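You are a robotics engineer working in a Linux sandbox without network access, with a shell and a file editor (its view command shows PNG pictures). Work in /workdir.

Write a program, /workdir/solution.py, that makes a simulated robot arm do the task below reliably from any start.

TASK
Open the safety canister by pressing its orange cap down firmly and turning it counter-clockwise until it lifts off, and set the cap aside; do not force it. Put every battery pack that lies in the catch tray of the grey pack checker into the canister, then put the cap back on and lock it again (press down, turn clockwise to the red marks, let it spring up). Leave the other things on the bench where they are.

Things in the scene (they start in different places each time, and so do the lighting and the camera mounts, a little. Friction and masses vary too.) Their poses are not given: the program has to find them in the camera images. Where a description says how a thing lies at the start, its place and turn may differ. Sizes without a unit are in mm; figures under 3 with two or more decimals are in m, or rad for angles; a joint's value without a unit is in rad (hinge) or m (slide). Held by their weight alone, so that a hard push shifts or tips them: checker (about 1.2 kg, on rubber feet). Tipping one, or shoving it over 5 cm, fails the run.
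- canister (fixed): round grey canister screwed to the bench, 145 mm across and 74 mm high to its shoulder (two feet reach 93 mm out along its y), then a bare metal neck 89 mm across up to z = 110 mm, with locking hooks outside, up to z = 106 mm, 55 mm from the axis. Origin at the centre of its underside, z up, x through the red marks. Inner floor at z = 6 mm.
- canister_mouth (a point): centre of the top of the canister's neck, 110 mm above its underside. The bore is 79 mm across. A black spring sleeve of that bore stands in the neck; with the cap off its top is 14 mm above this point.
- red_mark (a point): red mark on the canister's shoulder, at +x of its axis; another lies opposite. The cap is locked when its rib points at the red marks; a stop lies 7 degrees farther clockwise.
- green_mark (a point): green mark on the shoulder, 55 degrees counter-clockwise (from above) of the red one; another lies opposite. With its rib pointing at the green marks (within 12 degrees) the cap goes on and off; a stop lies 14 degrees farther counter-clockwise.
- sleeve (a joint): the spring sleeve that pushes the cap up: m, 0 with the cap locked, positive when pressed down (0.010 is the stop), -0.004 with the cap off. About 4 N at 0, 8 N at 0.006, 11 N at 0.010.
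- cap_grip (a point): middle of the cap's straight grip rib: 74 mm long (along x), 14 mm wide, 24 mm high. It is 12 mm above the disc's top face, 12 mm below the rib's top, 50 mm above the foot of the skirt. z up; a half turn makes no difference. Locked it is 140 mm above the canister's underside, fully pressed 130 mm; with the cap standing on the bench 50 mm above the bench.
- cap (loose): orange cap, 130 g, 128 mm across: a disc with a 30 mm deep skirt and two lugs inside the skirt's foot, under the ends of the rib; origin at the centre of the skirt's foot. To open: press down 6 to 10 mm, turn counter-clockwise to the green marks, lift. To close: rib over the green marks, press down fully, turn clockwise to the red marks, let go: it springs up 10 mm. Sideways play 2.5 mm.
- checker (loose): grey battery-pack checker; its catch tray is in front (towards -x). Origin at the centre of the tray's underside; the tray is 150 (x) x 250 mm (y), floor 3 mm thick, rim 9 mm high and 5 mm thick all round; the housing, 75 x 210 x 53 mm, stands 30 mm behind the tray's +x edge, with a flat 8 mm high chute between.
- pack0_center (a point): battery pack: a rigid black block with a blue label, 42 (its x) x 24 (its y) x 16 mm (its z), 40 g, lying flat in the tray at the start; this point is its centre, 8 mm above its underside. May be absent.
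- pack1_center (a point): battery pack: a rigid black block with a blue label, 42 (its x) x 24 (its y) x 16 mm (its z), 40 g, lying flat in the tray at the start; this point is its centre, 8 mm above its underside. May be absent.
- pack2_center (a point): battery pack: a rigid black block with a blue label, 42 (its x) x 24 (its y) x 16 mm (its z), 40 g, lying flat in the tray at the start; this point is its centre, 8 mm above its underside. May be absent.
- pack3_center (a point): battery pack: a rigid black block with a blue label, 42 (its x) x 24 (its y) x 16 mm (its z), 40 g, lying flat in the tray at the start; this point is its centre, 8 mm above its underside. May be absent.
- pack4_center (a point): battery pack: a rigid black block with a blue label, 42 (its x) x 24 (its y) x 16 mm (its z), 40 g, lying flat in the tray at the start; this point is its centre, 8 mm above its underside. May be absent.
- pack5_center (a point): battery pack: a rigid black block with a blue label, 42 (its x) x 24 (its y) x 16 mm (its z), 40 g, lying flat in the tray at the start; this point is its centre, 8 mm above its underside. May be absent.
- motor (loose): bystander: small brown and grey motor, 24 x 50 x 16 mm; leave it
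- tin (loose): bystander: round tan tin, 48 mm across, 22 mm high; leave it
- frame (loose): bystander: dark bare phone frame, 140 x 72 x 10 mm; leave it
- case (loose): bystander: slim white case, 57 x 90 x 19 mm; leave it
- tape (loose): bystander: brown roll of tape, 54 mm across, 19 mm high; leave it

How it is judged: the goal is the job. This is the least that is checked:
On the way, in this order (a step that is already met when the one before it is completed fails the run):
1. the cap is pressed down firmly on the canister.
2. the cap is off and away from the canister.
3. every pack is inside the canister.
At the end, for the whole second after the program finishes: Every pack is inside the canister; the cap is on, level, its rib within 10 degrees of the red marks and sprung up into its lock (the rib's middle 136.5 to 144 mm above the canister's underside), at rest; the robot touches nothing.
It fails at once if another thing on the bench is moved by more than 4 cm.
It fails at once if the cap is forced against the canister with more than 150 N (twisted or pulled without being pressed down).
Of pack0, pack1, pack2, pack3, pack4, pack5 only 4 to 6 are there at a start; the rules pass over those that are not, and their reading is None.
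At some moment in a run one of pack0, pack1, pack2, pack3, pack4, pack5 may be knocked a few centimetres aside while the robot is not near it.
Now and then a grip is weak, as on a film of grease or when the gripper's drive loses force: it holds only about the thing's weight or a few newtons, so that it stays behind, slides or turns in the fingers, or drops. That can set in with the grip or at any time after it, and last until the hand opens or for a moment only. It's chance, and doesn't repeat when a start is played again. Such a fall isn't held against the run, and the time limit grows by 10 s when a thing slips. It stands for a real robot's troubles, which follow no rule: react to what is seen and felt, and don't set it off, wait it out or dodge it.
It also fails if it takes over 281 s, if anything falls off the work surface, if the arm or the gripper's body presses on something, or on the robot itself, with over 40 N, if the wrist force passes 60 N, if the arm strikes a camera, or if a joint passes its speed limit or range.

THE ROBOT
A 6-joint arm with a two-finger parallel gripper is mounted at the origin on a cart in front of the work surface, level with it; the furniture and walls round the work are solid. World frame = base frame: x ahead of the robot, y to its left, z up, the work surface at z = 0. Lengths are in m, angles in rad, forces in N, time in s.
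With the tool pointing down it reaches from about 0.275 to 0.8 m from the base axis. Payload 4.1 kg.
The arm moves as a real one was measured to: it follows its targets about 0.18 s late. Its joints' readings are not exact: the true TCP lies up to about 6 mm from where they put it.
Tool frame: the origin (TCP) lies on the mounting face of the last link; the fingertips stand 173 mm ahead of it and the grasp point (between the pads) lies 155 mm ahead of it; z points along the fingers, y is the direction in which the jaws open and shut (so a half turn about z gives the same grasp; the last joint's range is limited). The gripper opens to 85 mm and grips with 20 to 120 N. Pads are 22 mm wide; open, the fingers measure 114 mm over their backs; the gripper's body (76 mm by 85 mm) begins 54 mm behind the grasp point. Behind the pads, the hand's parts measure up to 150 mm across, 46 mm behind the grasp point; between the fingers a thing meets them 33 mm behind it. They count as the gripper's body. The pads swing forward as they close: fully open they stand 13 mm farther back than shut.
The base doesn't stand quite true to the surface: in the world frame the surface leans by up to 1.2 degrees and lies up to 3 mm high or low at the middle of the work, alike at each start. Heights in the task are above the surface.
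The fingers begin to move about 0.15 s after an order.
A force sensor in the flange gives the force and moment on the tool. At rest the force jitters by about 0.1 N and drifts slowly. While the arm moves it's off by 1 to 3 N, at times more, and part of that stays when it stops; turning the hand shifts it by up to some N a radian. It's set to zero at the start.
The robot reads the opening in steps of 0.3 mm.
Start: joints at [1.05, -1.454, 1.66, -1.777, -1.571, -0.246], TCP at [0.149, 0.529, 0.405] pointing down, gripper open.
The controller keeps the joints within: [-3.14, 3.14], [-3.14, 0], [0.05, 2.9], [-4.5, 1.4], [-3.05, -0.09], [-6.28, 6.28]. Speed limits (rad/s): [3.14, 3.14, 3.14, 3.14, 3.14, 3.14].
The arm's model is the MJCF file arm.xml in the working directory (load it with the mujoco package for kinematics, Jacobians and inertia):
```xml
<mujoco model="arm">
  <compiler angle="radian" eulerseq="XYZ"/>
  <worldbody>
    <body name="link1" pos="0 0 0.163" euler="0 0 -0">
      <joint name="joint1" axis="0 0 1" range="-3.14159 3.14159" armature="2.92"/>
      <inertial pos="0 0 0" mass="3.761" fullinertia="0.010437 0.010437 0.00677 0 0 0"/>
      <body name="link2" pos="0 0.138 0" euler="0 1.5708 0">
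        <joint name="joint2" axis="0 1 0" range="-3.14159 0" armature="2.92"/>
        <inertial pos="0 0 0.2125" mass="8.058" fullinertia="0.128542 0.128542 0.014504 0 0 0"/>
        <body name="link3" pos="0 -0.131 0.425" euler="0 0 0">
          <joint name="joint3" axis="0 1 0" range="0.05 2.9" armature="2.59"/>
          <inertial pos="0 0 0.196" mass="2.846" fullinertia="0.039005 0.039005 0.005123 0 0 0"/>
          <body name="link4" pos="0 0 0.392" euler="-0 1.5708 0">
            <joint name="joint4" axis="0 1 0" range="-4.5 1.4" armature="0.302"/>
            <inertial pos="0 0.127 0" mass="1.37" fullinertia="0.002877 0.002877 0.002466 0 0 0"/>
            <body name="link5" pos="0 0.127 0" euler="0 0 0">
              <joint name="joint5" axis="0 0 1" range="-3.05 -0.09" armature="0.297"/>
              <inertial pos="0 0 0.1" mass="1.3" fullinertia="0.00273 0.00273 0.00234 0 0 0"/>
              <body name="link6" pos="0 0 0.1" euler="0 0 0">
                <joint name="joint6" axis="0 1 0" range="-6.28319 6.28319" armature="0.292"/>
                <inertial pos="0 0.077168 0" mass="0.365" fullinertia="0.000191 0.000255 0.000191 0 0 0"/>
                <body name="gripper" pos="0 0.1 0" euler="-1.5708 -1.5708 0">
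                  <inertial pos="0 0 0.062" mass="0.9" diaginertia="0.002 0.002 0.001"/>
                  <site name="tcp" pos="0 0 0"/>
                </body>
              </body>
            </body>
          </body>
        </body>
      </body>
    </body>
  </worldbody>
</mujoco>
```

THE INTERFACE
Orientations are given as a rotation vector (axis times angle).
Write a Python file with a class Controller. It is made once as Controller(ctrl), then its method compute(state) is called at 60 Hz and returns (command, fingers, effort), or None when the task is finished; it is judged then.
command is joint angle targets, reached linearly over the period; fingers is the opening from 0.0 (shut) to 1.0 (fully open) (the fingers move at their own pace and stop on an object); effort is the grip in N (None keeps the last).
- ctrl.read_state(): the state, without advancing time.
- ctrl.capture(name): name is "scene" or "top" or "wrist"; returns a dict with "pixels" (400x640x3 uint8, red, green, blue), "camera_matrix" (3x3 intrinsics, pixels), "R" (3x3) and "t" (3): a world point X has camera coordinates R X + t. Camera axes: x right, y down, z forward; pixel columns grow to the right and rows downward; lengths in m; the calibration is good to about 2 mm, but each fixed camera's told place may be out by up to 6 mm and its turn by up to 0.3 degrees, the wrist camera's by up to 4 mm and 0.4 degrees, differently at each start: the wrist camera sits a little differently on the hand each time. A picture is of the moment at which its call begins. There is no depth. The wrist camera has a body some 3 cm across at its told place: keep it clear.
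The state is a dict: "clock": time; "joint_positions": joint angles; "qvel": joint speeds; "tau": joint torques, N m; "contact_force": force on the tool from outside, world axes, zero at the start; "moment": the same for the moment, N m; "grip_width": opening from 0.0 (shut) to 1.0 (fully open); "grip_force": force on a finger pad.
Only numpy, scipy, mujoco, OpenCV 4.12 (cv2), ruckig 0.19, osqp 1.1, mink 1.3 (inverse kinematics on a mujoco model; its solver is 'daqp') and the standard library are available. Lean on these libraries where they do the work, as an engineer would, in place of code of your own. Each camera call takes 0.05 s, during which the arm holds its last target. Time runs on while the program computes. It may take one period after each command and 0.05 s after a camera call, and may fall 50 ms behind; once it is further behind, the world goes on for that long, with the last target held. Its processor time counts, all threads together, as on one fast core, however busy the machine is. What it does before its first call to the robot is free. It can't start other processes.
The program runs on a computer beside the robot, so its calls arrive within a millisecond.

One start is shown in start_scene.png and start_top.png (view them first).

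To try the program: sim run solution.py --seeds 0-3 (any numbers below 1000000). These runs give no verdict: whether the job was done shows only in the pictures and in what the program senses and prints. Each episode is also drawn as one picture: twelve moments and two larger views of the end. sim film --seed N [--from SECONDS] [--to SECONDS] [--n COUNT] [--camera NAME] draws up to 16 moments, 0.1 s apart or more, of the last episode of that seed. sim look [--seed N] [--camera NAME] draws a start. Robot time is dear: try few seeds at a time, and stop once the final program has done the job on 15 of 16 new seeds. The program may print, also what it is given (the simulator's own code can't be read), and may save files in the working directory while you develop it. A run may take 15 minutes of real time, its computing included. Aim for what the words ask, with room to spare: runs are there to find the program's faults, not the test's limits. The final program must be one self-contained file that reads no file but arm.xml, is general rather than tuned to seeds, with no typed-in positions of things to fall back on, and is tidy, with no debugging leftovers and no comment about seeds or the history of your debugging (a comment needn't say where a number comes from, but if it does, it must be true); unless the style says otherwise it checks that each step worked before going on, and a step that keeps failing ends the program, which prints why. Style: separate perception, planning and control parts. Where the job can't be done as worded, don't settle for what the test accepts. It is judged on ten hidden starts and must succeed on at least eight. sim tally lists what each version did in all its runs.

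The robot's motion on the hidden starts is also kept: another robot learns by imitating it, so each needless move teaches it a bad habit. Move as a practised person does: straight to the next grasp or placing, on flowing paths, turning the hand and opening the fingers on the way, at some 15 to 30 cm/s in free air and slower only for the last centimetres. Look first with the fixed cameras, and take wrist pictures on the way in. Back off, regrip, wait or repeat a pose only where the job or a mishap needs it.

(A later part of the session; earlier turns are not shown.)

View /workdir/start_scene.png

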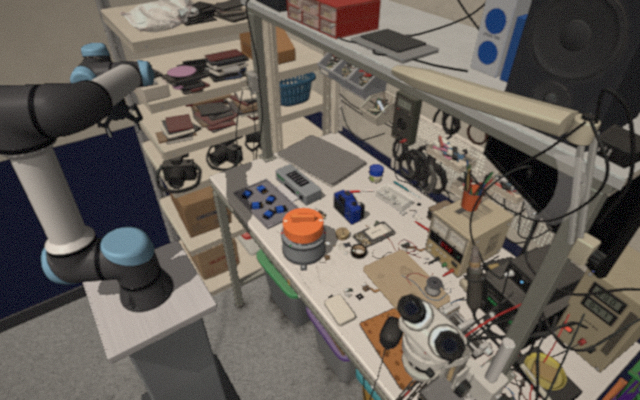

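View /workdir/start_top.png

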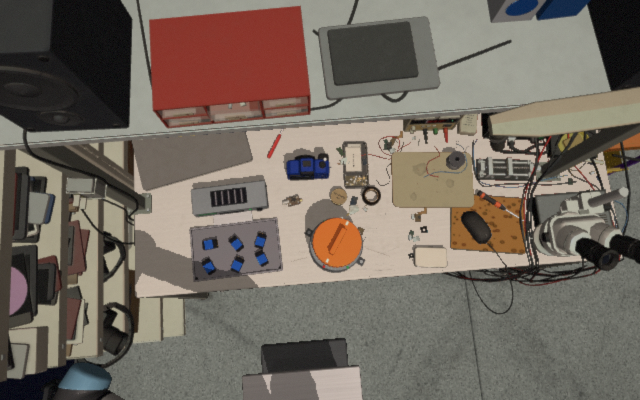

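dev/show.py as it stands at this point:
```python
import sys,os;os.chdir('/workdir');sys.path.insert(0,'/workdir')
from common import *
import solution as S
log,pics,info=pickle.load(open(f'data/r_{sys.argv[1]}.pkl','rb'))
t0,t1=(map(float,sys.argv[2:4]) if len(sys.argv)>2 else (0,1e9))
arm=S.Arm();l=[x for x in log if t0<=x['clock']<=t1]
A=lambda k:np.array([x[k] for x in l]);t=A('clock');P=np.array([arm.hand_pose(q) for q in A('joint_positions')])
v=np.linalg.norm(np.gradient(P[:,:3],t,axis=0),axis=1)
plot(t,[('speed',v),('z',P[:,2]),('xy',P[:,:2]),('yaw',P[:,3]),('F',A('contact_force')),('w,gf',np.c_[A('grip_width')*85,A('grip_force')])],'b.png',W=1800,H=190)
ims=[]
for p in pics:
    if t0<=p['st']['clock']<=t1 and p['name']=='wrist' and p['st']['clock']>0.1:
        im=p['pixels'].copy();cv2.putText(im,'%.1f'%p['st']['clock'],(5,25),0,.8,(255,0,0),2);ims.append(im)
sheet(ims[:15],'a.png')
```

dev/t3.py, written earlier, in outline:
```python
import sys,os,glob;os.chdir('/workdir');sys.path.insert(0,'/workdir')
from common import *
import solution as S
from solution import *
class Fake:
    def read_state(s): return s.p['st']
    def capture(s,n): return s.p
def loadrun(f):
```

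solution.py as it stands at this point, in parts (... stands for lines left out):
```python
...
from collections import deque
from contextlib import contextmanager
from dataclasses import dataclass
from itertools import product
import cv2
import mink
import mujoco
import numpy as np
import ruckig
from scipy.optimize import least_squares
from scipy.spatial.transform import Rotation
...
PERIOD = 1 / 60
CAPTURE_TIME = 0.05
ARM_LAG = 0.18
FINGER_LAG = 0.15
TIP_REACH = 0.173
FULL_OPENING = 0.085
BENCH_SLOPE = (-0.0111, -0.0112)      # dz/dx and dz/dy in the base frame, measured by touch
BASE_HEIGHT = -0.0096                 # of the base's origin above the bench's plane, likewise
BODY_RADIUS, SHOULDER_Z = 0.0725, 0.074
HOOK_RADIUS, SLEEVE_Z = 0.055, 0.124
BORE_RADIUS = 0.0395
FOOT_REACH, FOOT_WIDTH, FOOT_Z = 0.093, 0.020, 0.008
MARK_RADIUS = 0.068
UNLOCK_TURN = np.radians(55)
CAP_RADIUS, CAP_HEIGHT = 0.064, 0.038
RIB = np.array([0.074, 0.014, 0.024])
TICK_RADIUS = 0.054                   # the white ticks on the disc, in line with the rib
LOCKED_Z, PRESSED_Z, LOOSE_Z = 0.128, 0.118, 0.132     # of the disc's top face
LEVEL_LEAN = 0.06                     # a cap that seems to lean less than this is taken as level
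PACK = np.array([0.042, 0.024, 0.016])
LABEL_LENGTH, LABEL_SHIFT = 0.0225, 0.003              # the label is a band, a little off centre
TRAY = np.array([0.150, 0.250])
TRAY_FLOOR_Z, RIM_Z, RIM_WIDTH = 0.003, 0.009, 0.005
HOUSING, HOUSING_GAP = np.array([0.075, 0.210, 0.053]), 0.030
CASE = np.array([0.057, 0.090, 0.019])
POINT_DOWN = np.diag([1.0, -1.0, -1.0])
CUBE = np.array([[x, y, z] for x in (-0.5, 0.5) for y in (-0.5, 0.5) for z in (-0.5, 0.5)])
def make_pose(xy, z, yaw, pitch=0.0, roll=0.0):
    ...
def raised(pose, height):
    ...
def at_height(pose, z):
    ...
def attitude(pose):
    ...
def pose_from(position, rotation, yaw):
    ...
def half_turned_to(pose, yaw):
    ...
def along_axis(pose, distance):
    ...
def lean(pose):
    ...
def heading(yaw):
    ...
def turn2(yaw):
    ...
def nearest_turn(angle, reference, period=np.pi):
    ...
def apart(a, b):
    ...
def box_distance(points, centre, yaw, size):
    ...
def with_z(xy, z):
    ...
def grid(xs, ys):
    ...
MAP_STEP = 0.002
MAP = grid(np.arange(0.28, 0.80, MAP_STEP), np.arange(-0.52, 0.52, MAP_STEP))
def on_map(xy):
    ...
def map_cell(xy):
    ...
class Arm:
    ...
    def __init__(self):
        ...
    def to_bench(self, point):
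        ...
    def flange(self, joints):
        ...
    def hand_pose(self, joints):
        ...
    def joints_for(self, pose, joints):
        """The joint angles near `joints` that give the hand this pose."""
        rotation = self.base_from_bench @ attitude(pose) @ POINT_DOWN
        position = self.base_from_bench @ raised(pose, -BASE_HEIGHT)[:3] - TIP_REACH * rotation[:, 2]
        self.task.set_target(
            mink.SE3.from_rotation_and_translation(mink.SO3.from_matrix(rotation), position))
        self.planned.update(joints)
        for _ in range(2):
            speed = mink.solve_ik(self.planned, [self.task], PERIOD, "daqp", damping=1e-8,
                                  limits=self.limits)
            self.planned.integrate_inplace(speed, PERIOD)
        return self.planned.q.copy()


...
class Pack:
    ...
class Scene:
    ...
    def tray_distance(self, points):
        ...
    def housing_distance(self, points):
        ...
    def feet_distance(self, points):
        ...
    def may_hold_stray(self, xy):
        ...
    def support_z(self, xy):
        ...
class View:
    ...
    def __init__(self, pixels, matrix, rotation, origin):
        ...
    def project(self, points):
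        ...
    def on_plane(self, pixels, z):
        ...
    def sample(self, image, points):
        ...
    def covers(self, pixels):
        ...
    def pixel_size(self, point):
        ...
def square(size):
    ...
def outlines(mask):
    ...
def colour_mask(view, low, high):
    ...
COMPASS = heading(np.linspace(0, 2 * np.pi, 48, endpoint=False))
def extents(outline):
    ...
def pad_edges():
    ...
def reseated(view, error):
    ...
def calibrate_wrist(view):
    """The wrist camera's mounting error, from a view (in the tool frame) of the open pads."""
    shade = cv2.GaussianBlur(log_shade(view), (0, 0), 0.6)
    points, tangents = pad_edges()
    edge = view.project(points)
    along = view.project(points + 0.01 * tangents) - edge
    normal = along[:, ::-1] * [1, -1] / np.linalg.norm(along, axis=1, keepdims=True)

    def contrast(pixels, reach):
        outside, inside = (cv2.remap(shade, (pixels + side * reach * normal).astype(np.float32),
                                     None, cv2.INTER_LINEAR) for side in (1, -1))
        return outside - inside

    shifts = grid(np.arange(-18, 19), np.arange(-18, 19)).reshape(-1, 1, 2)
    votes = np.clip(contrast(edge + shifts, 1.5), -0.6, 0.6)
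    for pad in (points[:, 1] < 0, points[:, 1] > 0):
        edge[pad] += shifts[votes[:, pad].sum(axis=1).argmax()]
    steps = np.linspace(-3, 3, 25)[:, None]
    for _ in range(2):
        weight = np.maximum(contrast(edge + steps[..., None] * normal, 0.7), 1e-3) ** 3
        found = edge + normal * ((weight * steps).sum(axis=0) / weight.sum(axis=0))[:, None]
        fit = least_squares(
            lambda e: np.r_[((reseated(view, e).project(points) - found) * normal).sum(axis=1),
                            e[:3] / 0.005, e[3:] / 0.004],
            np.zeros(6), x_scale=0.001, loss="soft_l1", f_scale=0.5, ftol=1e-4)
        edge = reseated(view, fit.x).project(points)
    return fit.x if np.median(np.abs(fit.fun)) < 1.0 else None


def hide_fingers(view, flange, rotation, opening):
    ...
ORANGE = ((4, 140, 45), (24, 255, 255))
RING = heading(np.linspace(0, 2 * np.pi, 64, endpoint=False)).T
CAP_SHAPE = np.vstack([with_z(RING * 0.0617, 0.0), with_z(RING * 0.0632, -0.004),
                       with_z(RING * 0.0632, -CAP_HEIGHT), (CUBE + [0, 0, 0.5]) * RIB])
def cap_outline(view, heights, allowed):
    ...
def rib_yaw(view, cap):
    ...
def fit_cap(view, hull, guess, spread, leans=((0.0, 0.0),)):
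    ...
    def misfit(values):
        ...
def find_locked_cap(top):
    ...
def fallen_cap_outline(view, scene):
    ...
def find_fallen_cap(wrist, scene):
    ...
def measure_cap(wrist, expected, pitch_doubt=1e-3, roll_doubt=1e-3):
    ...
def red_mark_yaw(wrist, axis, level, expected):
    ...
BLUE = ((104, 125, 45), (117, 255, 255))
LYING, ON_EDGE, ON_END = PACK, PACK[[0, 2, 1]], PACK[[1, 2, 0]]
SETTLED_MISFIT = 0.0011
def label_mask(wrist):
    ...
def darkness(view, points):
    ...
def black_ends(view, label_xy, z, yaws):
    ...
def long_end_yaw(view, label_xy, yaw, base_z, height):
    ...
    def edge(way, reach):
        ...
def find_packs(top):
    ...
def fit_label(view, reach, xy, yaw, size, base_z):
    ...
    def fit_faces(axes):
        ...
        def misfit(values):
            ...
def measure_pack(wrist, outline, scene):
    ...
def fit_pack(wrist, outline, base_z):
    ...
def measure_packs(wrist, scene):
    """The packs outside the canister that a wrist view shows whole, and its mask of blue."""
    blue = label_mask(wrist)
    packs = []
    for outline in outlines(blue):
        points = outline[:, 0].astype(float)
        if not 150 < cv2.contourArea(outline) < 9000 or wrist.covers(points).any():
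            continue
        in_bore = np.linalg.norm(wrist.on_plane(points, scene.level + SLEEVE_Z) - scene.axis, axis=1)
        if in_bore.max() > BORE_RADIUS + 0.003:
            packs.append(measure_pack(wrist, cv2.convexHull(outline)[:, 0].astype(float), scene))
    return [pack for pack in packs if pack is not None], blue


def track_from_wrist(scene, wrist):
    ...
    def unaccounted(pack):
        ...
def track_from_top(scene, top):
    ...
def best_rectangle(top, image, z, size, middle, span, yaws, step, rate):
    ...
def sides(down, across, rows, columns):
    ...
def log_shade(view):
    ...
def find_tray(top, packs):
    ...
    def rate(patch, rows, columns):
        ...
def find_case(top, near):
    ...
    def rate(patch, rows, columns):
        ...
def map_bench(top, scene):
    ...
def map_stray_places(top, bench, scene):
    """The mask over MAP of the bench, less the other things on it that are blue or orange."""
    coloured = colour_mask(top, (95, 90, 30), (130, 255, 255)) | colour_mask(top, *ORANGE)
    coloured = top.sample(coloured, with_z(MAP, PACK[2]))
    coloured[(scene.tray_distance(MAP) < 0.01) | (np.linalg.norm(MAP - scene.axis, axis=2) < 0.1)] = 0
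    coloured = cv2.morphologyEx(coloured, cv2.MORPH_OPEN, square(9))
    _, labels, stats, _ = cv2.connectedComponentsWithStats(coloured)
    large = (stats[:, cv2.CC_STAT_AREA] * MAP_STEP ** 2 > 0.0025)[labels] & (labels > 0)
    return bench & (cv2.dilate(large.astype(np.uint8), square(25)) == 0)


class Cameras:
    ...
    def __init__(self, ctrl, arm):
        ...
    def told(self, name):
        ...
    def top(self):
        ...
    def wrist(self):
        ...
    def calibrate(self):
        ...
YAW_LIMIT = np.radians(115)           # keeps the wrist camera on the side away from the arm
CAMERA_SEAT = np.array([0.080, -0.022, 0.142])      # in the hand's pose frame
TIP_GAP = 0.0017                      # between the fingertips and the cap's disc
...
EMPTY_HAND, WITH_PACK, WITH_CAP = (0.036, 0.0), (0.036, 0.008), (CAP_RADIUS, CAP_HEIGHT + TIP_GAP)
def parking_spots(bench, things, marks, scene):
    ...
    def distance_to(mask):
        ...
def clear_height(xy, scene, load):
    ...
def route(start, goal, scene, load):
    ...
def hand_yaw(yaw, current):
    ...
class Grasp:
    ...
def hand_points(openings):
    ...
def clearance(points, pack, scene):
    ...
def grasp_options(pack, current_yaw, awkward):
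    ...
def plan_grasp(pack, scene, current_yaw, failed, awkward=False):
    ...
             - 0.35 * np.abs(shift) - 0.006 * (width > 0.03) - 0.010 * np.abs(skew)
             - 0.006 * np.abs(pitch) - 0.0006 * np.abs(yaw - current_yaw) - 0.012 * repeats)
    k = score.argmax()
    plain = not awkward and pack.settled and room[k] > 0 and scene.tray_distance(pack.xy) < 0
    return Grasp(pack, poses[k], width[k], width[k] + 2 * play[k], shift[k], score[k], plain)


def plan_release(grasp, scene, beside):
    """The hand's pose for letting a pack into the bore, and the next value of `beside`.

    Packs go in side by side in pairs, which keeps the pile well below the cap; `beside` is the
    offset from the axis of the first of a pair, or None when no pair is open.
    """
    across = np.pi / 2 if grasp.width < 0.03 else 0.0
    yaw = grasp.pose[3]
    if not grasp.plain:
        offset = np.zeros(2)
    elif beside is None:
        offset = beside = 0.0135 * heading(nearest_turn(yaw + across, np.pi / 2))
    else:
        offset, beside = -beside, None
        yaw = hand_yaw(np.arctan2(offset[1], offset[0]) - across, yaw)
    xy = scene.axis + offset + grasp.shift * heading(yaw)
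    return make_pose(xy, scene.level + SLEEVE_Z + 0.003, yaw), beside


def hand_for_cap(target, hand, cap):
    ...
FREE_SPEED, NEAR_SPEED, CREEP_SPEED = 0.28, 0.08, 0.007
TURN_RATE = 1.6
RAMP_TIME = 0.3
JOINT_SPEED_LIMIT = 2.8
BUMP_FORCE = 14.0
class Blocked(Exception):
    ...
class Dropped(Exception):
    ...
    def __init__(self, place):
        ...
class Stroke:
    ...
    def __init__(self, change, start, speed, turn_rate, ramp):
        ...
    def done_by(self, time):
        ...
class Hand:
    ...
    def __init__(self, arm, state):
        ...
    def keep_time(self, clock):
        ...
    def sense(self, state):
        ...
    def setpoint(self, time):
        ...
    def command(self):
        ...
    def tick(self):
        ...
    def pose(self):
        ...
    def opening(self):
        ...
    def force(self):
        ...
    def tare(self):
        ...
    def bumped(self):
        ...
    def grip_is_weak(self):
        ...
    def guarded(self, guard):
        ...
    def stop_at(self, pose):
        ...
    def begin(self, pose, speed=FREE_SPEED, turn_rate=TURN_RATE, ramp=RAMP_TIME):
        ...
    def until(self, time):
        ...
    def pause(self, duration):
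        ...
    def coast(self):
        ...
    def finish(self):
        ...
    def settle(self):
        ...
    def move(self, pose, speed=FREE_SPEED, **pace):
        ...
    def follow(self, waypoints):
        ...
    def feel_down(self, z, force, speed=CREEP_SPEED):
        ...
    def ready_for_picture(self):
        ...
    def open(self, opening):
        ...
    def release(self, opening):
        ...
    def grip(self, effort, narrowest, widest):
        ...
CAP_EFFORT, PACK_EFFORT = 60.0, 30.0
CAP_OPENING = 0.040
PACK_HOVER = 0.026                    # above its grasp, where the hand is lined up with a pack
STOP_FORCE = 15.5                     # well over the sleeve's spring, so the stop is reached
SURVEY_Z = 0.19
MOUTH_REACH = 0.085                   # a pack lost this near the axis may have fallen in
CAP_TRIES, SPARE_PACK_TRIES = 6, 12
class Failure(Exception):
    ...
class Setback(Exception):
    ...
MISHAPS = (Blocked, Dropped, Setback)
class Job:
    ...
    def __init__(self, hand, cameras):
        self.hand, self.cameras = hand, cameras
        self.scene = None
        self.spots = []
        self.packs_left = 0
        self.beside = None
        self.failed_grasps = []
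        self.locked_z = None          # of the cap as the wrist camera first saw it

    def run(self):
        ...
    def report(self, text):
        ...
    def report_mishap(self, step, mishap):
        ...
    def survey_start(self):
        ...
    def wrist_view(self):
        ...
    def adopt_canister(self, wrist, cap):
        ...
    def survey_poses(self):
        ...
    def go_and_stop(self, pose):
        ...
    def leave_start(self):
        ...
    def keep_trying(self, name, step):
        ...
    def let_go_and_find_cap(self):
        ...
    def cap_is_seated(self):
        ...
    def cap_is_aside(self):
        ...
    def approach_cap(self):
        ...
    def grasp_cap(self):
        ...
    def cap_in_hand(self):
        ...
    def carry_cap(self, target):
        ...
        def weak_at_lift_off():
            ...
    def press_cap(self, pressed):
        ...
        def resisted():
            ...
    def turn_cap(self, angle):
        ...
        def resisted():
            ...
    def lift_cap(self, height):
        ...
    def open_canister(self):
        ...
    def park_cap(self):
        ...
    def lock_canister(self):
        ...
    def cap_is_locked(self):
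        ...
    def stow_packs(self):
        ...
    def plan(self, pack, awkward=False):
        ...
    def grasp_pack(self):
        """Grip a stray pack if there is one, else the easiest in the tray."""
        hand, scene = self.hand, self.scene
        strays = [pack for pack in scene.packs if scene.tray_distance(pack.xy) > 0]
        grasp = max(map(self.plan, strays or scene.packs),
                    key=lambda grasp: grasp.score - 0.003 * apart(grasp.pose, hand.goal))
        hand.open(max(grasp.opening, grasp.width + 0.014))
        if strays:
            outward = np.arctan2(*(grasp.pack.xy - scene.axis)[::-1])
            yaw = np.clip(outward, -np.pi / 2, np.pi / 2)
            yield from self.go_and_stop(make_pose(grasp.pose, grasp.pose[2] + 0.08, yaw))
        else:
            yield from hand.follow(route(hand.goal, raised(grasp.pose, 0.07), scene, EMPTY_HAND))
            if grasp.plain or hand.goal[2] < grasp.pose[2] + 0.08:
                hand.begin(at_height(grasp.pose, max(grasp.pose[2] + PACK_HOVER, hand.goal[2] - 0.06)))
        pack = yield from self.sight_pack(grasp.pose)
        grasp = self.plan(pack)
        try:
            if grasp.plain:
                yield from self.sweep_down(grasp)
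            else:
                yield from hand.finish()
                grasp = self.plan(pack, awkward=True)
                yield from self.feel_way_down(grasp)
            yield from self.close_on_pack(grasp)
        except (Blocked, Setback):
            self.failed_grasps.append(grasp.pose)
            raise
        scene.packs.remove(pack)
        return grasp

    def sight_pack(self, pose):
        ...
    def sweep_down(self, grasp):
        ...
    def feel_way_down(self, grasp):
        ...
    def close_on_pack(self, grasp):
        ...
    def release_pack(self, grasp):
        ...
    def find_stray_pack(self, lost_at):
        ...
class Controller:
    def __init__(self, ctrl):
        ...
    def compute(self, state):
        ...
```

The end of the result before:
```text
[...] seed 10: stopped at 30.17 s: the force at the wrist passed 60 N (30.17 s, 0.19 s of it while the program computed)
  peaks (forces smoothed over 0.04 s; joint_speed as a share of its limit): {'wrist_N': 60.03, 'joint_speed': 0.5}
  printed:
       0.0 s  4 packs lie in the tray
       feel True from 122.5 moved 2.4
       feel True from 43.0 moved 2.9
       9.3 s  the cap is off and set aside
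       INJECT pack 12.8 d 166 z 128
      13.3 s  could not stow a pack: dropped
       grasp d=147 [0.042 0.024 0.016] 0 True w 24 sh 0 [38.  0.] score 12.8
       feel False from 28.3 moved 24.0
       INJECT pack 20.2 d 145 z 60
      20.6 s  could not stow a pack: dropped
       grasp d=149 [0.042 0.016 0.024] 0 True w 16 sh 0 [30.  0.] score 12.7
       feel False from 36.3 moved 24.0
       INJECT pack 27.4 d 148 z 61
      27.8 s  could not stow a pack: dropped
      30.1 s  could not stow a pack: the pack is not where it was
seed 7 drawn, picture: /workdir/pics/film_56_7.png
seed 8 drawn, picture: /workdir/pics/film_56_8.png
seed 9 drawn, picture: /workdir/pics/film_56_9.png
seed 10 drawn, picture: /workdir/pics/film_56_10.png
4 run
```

```bash
cd /workdir; sim film --seed 10 --from 27.6 --to 30.2 --n 12 --camera wrist; sim film --seed 9 --from 8.6 --to 10.2 --n 4 --camera wrist; cd dev; python show.py 2198785 58 63; cp ../pics/a.png ../pics/c.png; python show.py 2198438 20 25; cd ..; python - <<'E'
import cv2,glob,numpy as np
f=lambda n,w=1920:(lambda i:cv2.resize(i,(w,i.shape[0]*w//i.shape[1])))(cv2.imread(n))
cv2.imwrite('pics/d.png',np.vstack([f('pics/a.png'),f('pics/c.png'),f(glob.glob('pics/part_6_9.png')[0])]))
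E
```

View /workdir/pics/part_5_10.png

View /workdir/pics/d.png

```text
picture: /workdir/pics/part_5_10.png
picture: /workdir/pics/part_6_9.png
```

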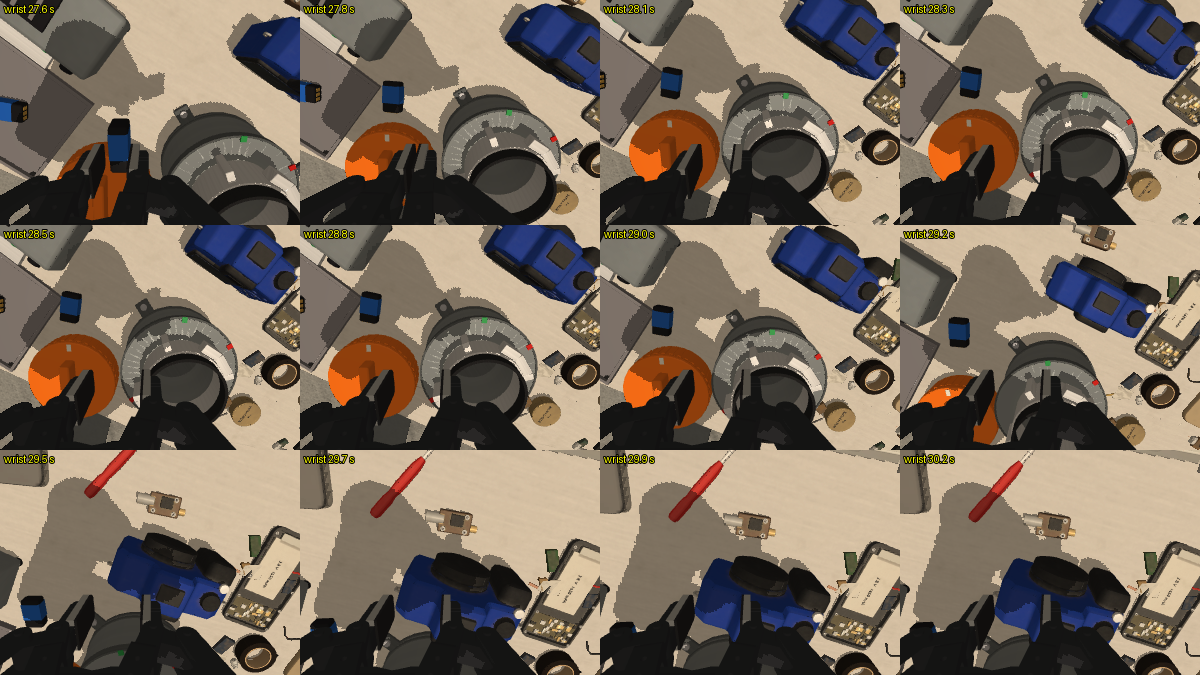

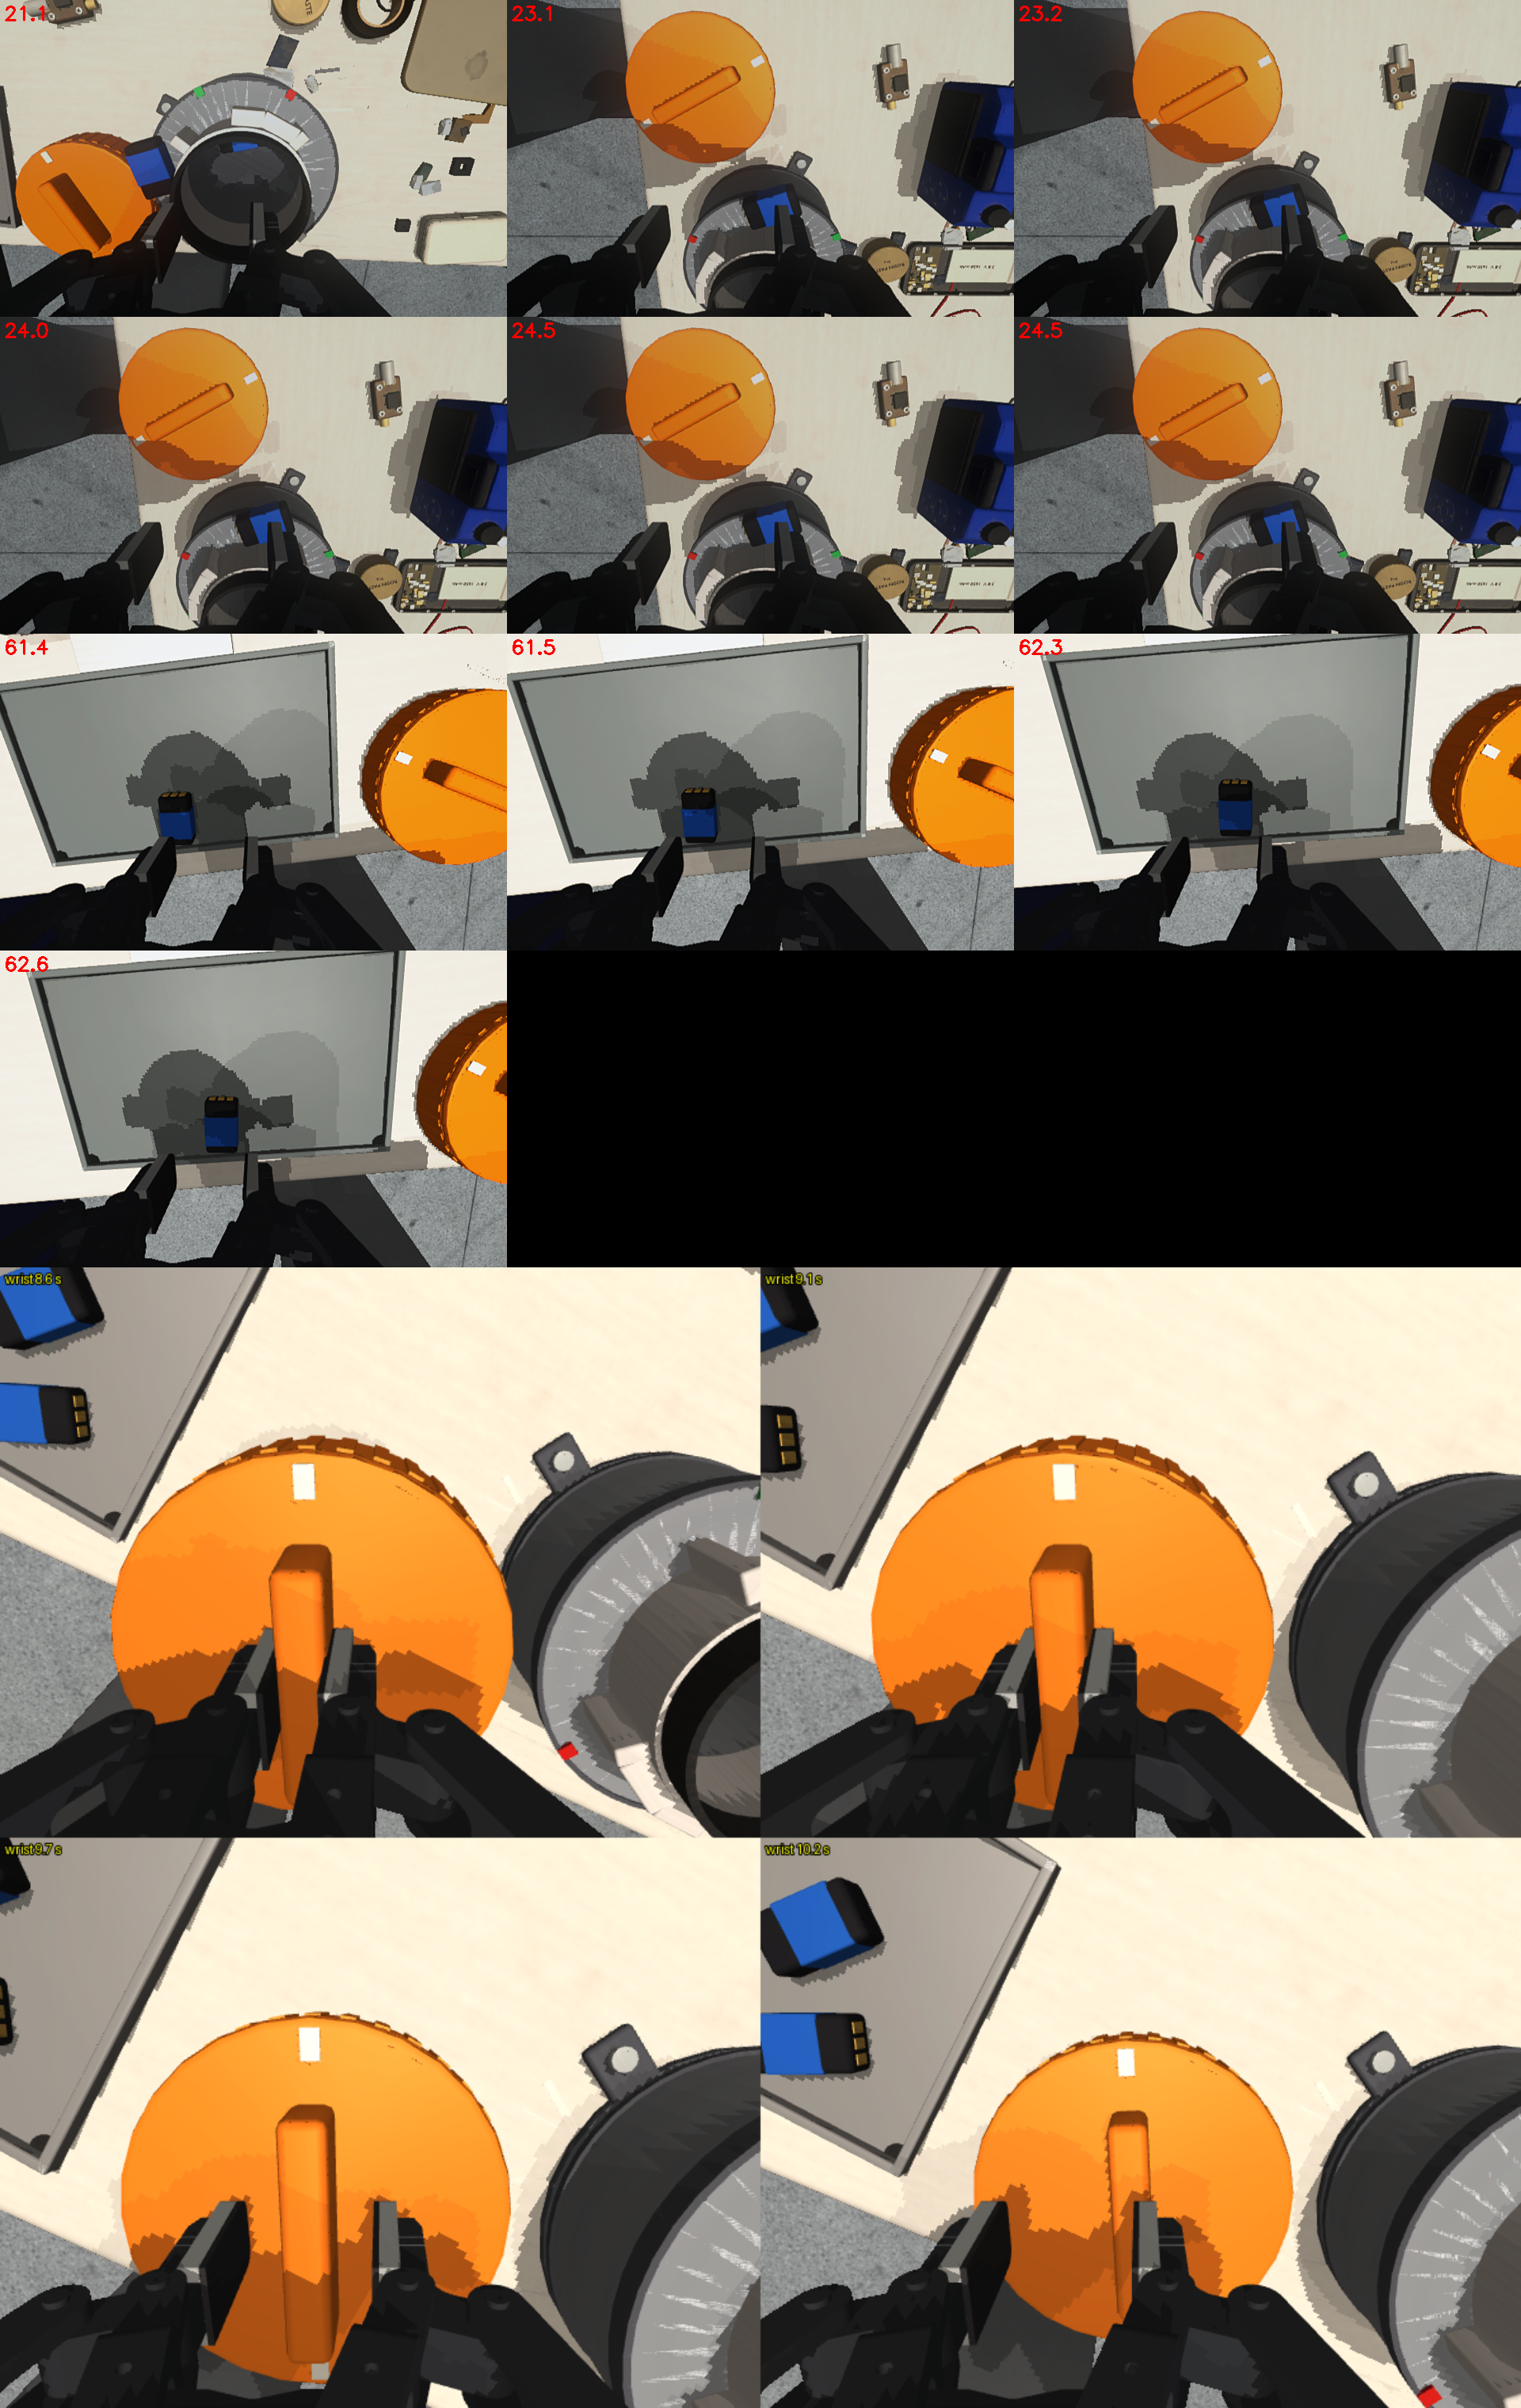

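```bash
cd /workdir; python - <<'E'
s=open('solution.py').read()
def rep(a,b):
    global s
    assert s.count(a)==1,(s.count(a),a); s=s.replace(a,b)
rep('''    coloured = cv2.morphologyEx(coloured, cv2.MORPH_OPEN, square(9))
''','''    coloured = cv2.morphologyEx(coloured, cv2.MORPH_CLOSE, square(7))
    coloured = cv2.morphologyEx(coloured, cv2.MORPH_OPEN, square(7))
''')
rep("(95, 90, 30), (130, 255, 255)","(95, 70, 25), (135, 255, 255)")
rep("** 2 > 0.0025)[labels]","** 2 > 0.002)[labels]")
rep('''        if not 150 < cv2.contourArea(outline) < 9000 or wrist.covers(points).any():
            continue
''','''        if not 150 < cv2.contourArea(outline) < 9000:
            continue
''')
rep('''        if in_bore.max() > BORE_RADIUS + 0.003:
            packs.append(measure_pack(wrist, cv2.convexHull(outline)[:, 0].astype(float), scene))
    return [pack for pack in packs if pack is not None], blue
''','''        if in_bore.max() < BORE_RADIUS + 0.003:
            continue
        pack = measure_pack(wrist, cv2.convexHull(outline)[:, 0].astype(float), scene)
        # Next to a finger or the picture's edge only a clean fit shows that nothing is hidden.
        if pack and (pack.settled and pack.size is LYING or not wrist.covers(points).any()):
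            packs.append(pack)
    return packs, blue
''')
rep('''        for _ in range(2):
            wrist, _ = yield from self.wrist_view()''','''        for delay in (0.0, 0.12):
            yield from hand.pause(delay)
            wrist, _ = yield from self.wrist_view()''')
rep('''            outward = np.arctan2(*(grasp.pack.xy - scene.axis)[::-1])
            yaw = np.clip(outward, -np.pi / 2, np.pi / 2)
            yield from self.go_and_stop(make_pose(grasp.pose, grasp.pose[2] + 0.08, yaw))
''','''            yield from self.go_and_stop(stray_viewpoint(grasp.pack, scene, self.stray_looks))
            self.stray_looks += 1
''')
rep("        self.failed_grasps = []\n","        self.failed_grasps = []\n        self.stray_looks = 0\n")
rep("def plan_release(",'''def stray_viewpoint(pack, scene, count):
    """A pose that shows a pack past the canister; the side differs a little with the count."""
    outward = np.arctan2(*(pack.xy - scene.axis)[::-1])
    yaw = np.clip(outward, -1.1, 1.1) + (0.0, 0.6, -0.6)[count % 3]
    return make_pose(pack.xy - 0.025 * heading(yaw), max(scene.level + 0.15, pack.base_z + 0.10), yaw)


def plan_release(''')
open('solution.py','w').write(s)
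E
cd dev; cat > t4.py <<'E'
from t3 import *
for f in sorted(glob.glob('data/r_*')):
    log=pickle.load(open(f,'rb'))[0];F=np.array([x['contact_force'] for x in log]);tags=[x['tag'] for x in log]
    fr=np.array(['follow' in t and x['grip_force']<1 or 'sight' in t for t,x in zip(tags,log)]);z=F[fr,2]
    print(f[-11:],'Fz mean %.1f sd %.2f min %.1f max %.1f'%(z.mean(),z.std(),z.min(),z.max()))
ims=[]
for i in range(36):
    fk=Fake();fk.p=load(i)['top'];top=Cameras(fk,Arm()).top();cap=find_locked_cap(top);packs=find_packs(top)
    sc=Scene(cap[:2],cap[3],cap,*find_tray(top,packs),packs);sc.packs=[p for p in packs if sc.tray_distance(p.xy)<0]
    b,th,mk=map_bench(top,sc);sc.stray_places=map_stray_places(top,b,sc);n=len(sc.packs);sp=parking_spots(b,th,mk,sc)
    bad=[p.xy.round(3) for p in packs if sc.tray_distance(p.xy)>0 and sc.may_hold_stray(p.xy)]
    print(i,n,bad,round(apart(sp[0],sc.axis),3),end=' | ')
    im=top.sample(top.pixels,with_z(MAP,.01));im[~sc.stray_places,1]//=2;ims.append(cv2.resize(im[::-1,::-1],None,fx=.6,fy=.6))
sheet(ims,'a.png',6)
E
python t4.py; cp ../pics/a.png ../pics/c.png; python show.py 2198438 6.5 10.5
```

View /workdir/pics/c.png

View /workdir/pics/b.png

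```text
2186116.pkl Fz mean 0.2 sd 0.71 min -1.6 max 2.6
2187882.pkl Fz mean 0.1 sd 0.62 min -2.7 max 1.8
2187885.pkl Fz mean -0.3 sd 0.71 min -2.4 max 1.6
2187958.pkl Fz mean 0.1 sd 0.71 min -1.9 max 2.3
2188075.pkl Fz mean 0.1 sd 0.62 min -1.3 max 2.1
2190633.pkl Fz mean -0.2 sd 0.63 min -1.7 max 2.5
2190717.pkl Fz mean -0.1 sd 0.62 min -1.9 max 1.5
2194501.pkl Fz mean 0.0 sd 0.72 min -2.0 max 2.9
2195019.pkl Fz mean 0.2 sd 0.66 min -2.4 max 2.3
2195283.pkl Fz mean -0.0 sd 0.69 min -2.2 max 2.7
2195483.pkl Fz mean -0.2 sd 0.71 min -2.8 max 2.5
2198438.pkl Fz mean -0.2 sd 0.54 min -2.1 max 1.7
2198785.pkl Fz mean -0.0 sd 0.64 min -2.5 max 2.7
2199108.pkl Fz mean 0.1 sd 0.65 min -2.0 max 2.9
0 4 [] 0.19 | 1 4 [] 0.531 | 2 4 [] 0.164 | 3 5 [] 0.157 | 4 4 [] 0.156 | 5 6 [] 0.19 | 6 6 [] 0.161 | 7 6 [] 0.174 | 8 6 [] 0.189 | 9 5 [] 0.187 | 10 4 [] 0.153 | 11 6 [] 0.159 | 12 5 [] 0.174 | 13 5 [] 0.19 | 14 6 [] 0.19 | 15 4 [] 0.19 | 16 6 [] 0.19 | 17 4 [] 0.19 | 18 4 [] 0.171 | 19 6 [] 0.189 | 20 5 [] 0.19 | 21 4 [] 0.19 | 22 6 [] 0.19 | 23 4 [] 0.165 | 24 5 [] 0.52 | 25 4 [] 0.169 | 26 4 [] 0.523 | 27 6 [] 0.19 | 28 4 [] 0.173 | 29 5 [] 0.177 | 30 5 [] 0.19 | 31 4 [] 0.179 | 32 5 [] 0.185 | 33 5 [] 0.162 | 34 5 [] 0.19 | 35 5 [] 0.531 |
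```

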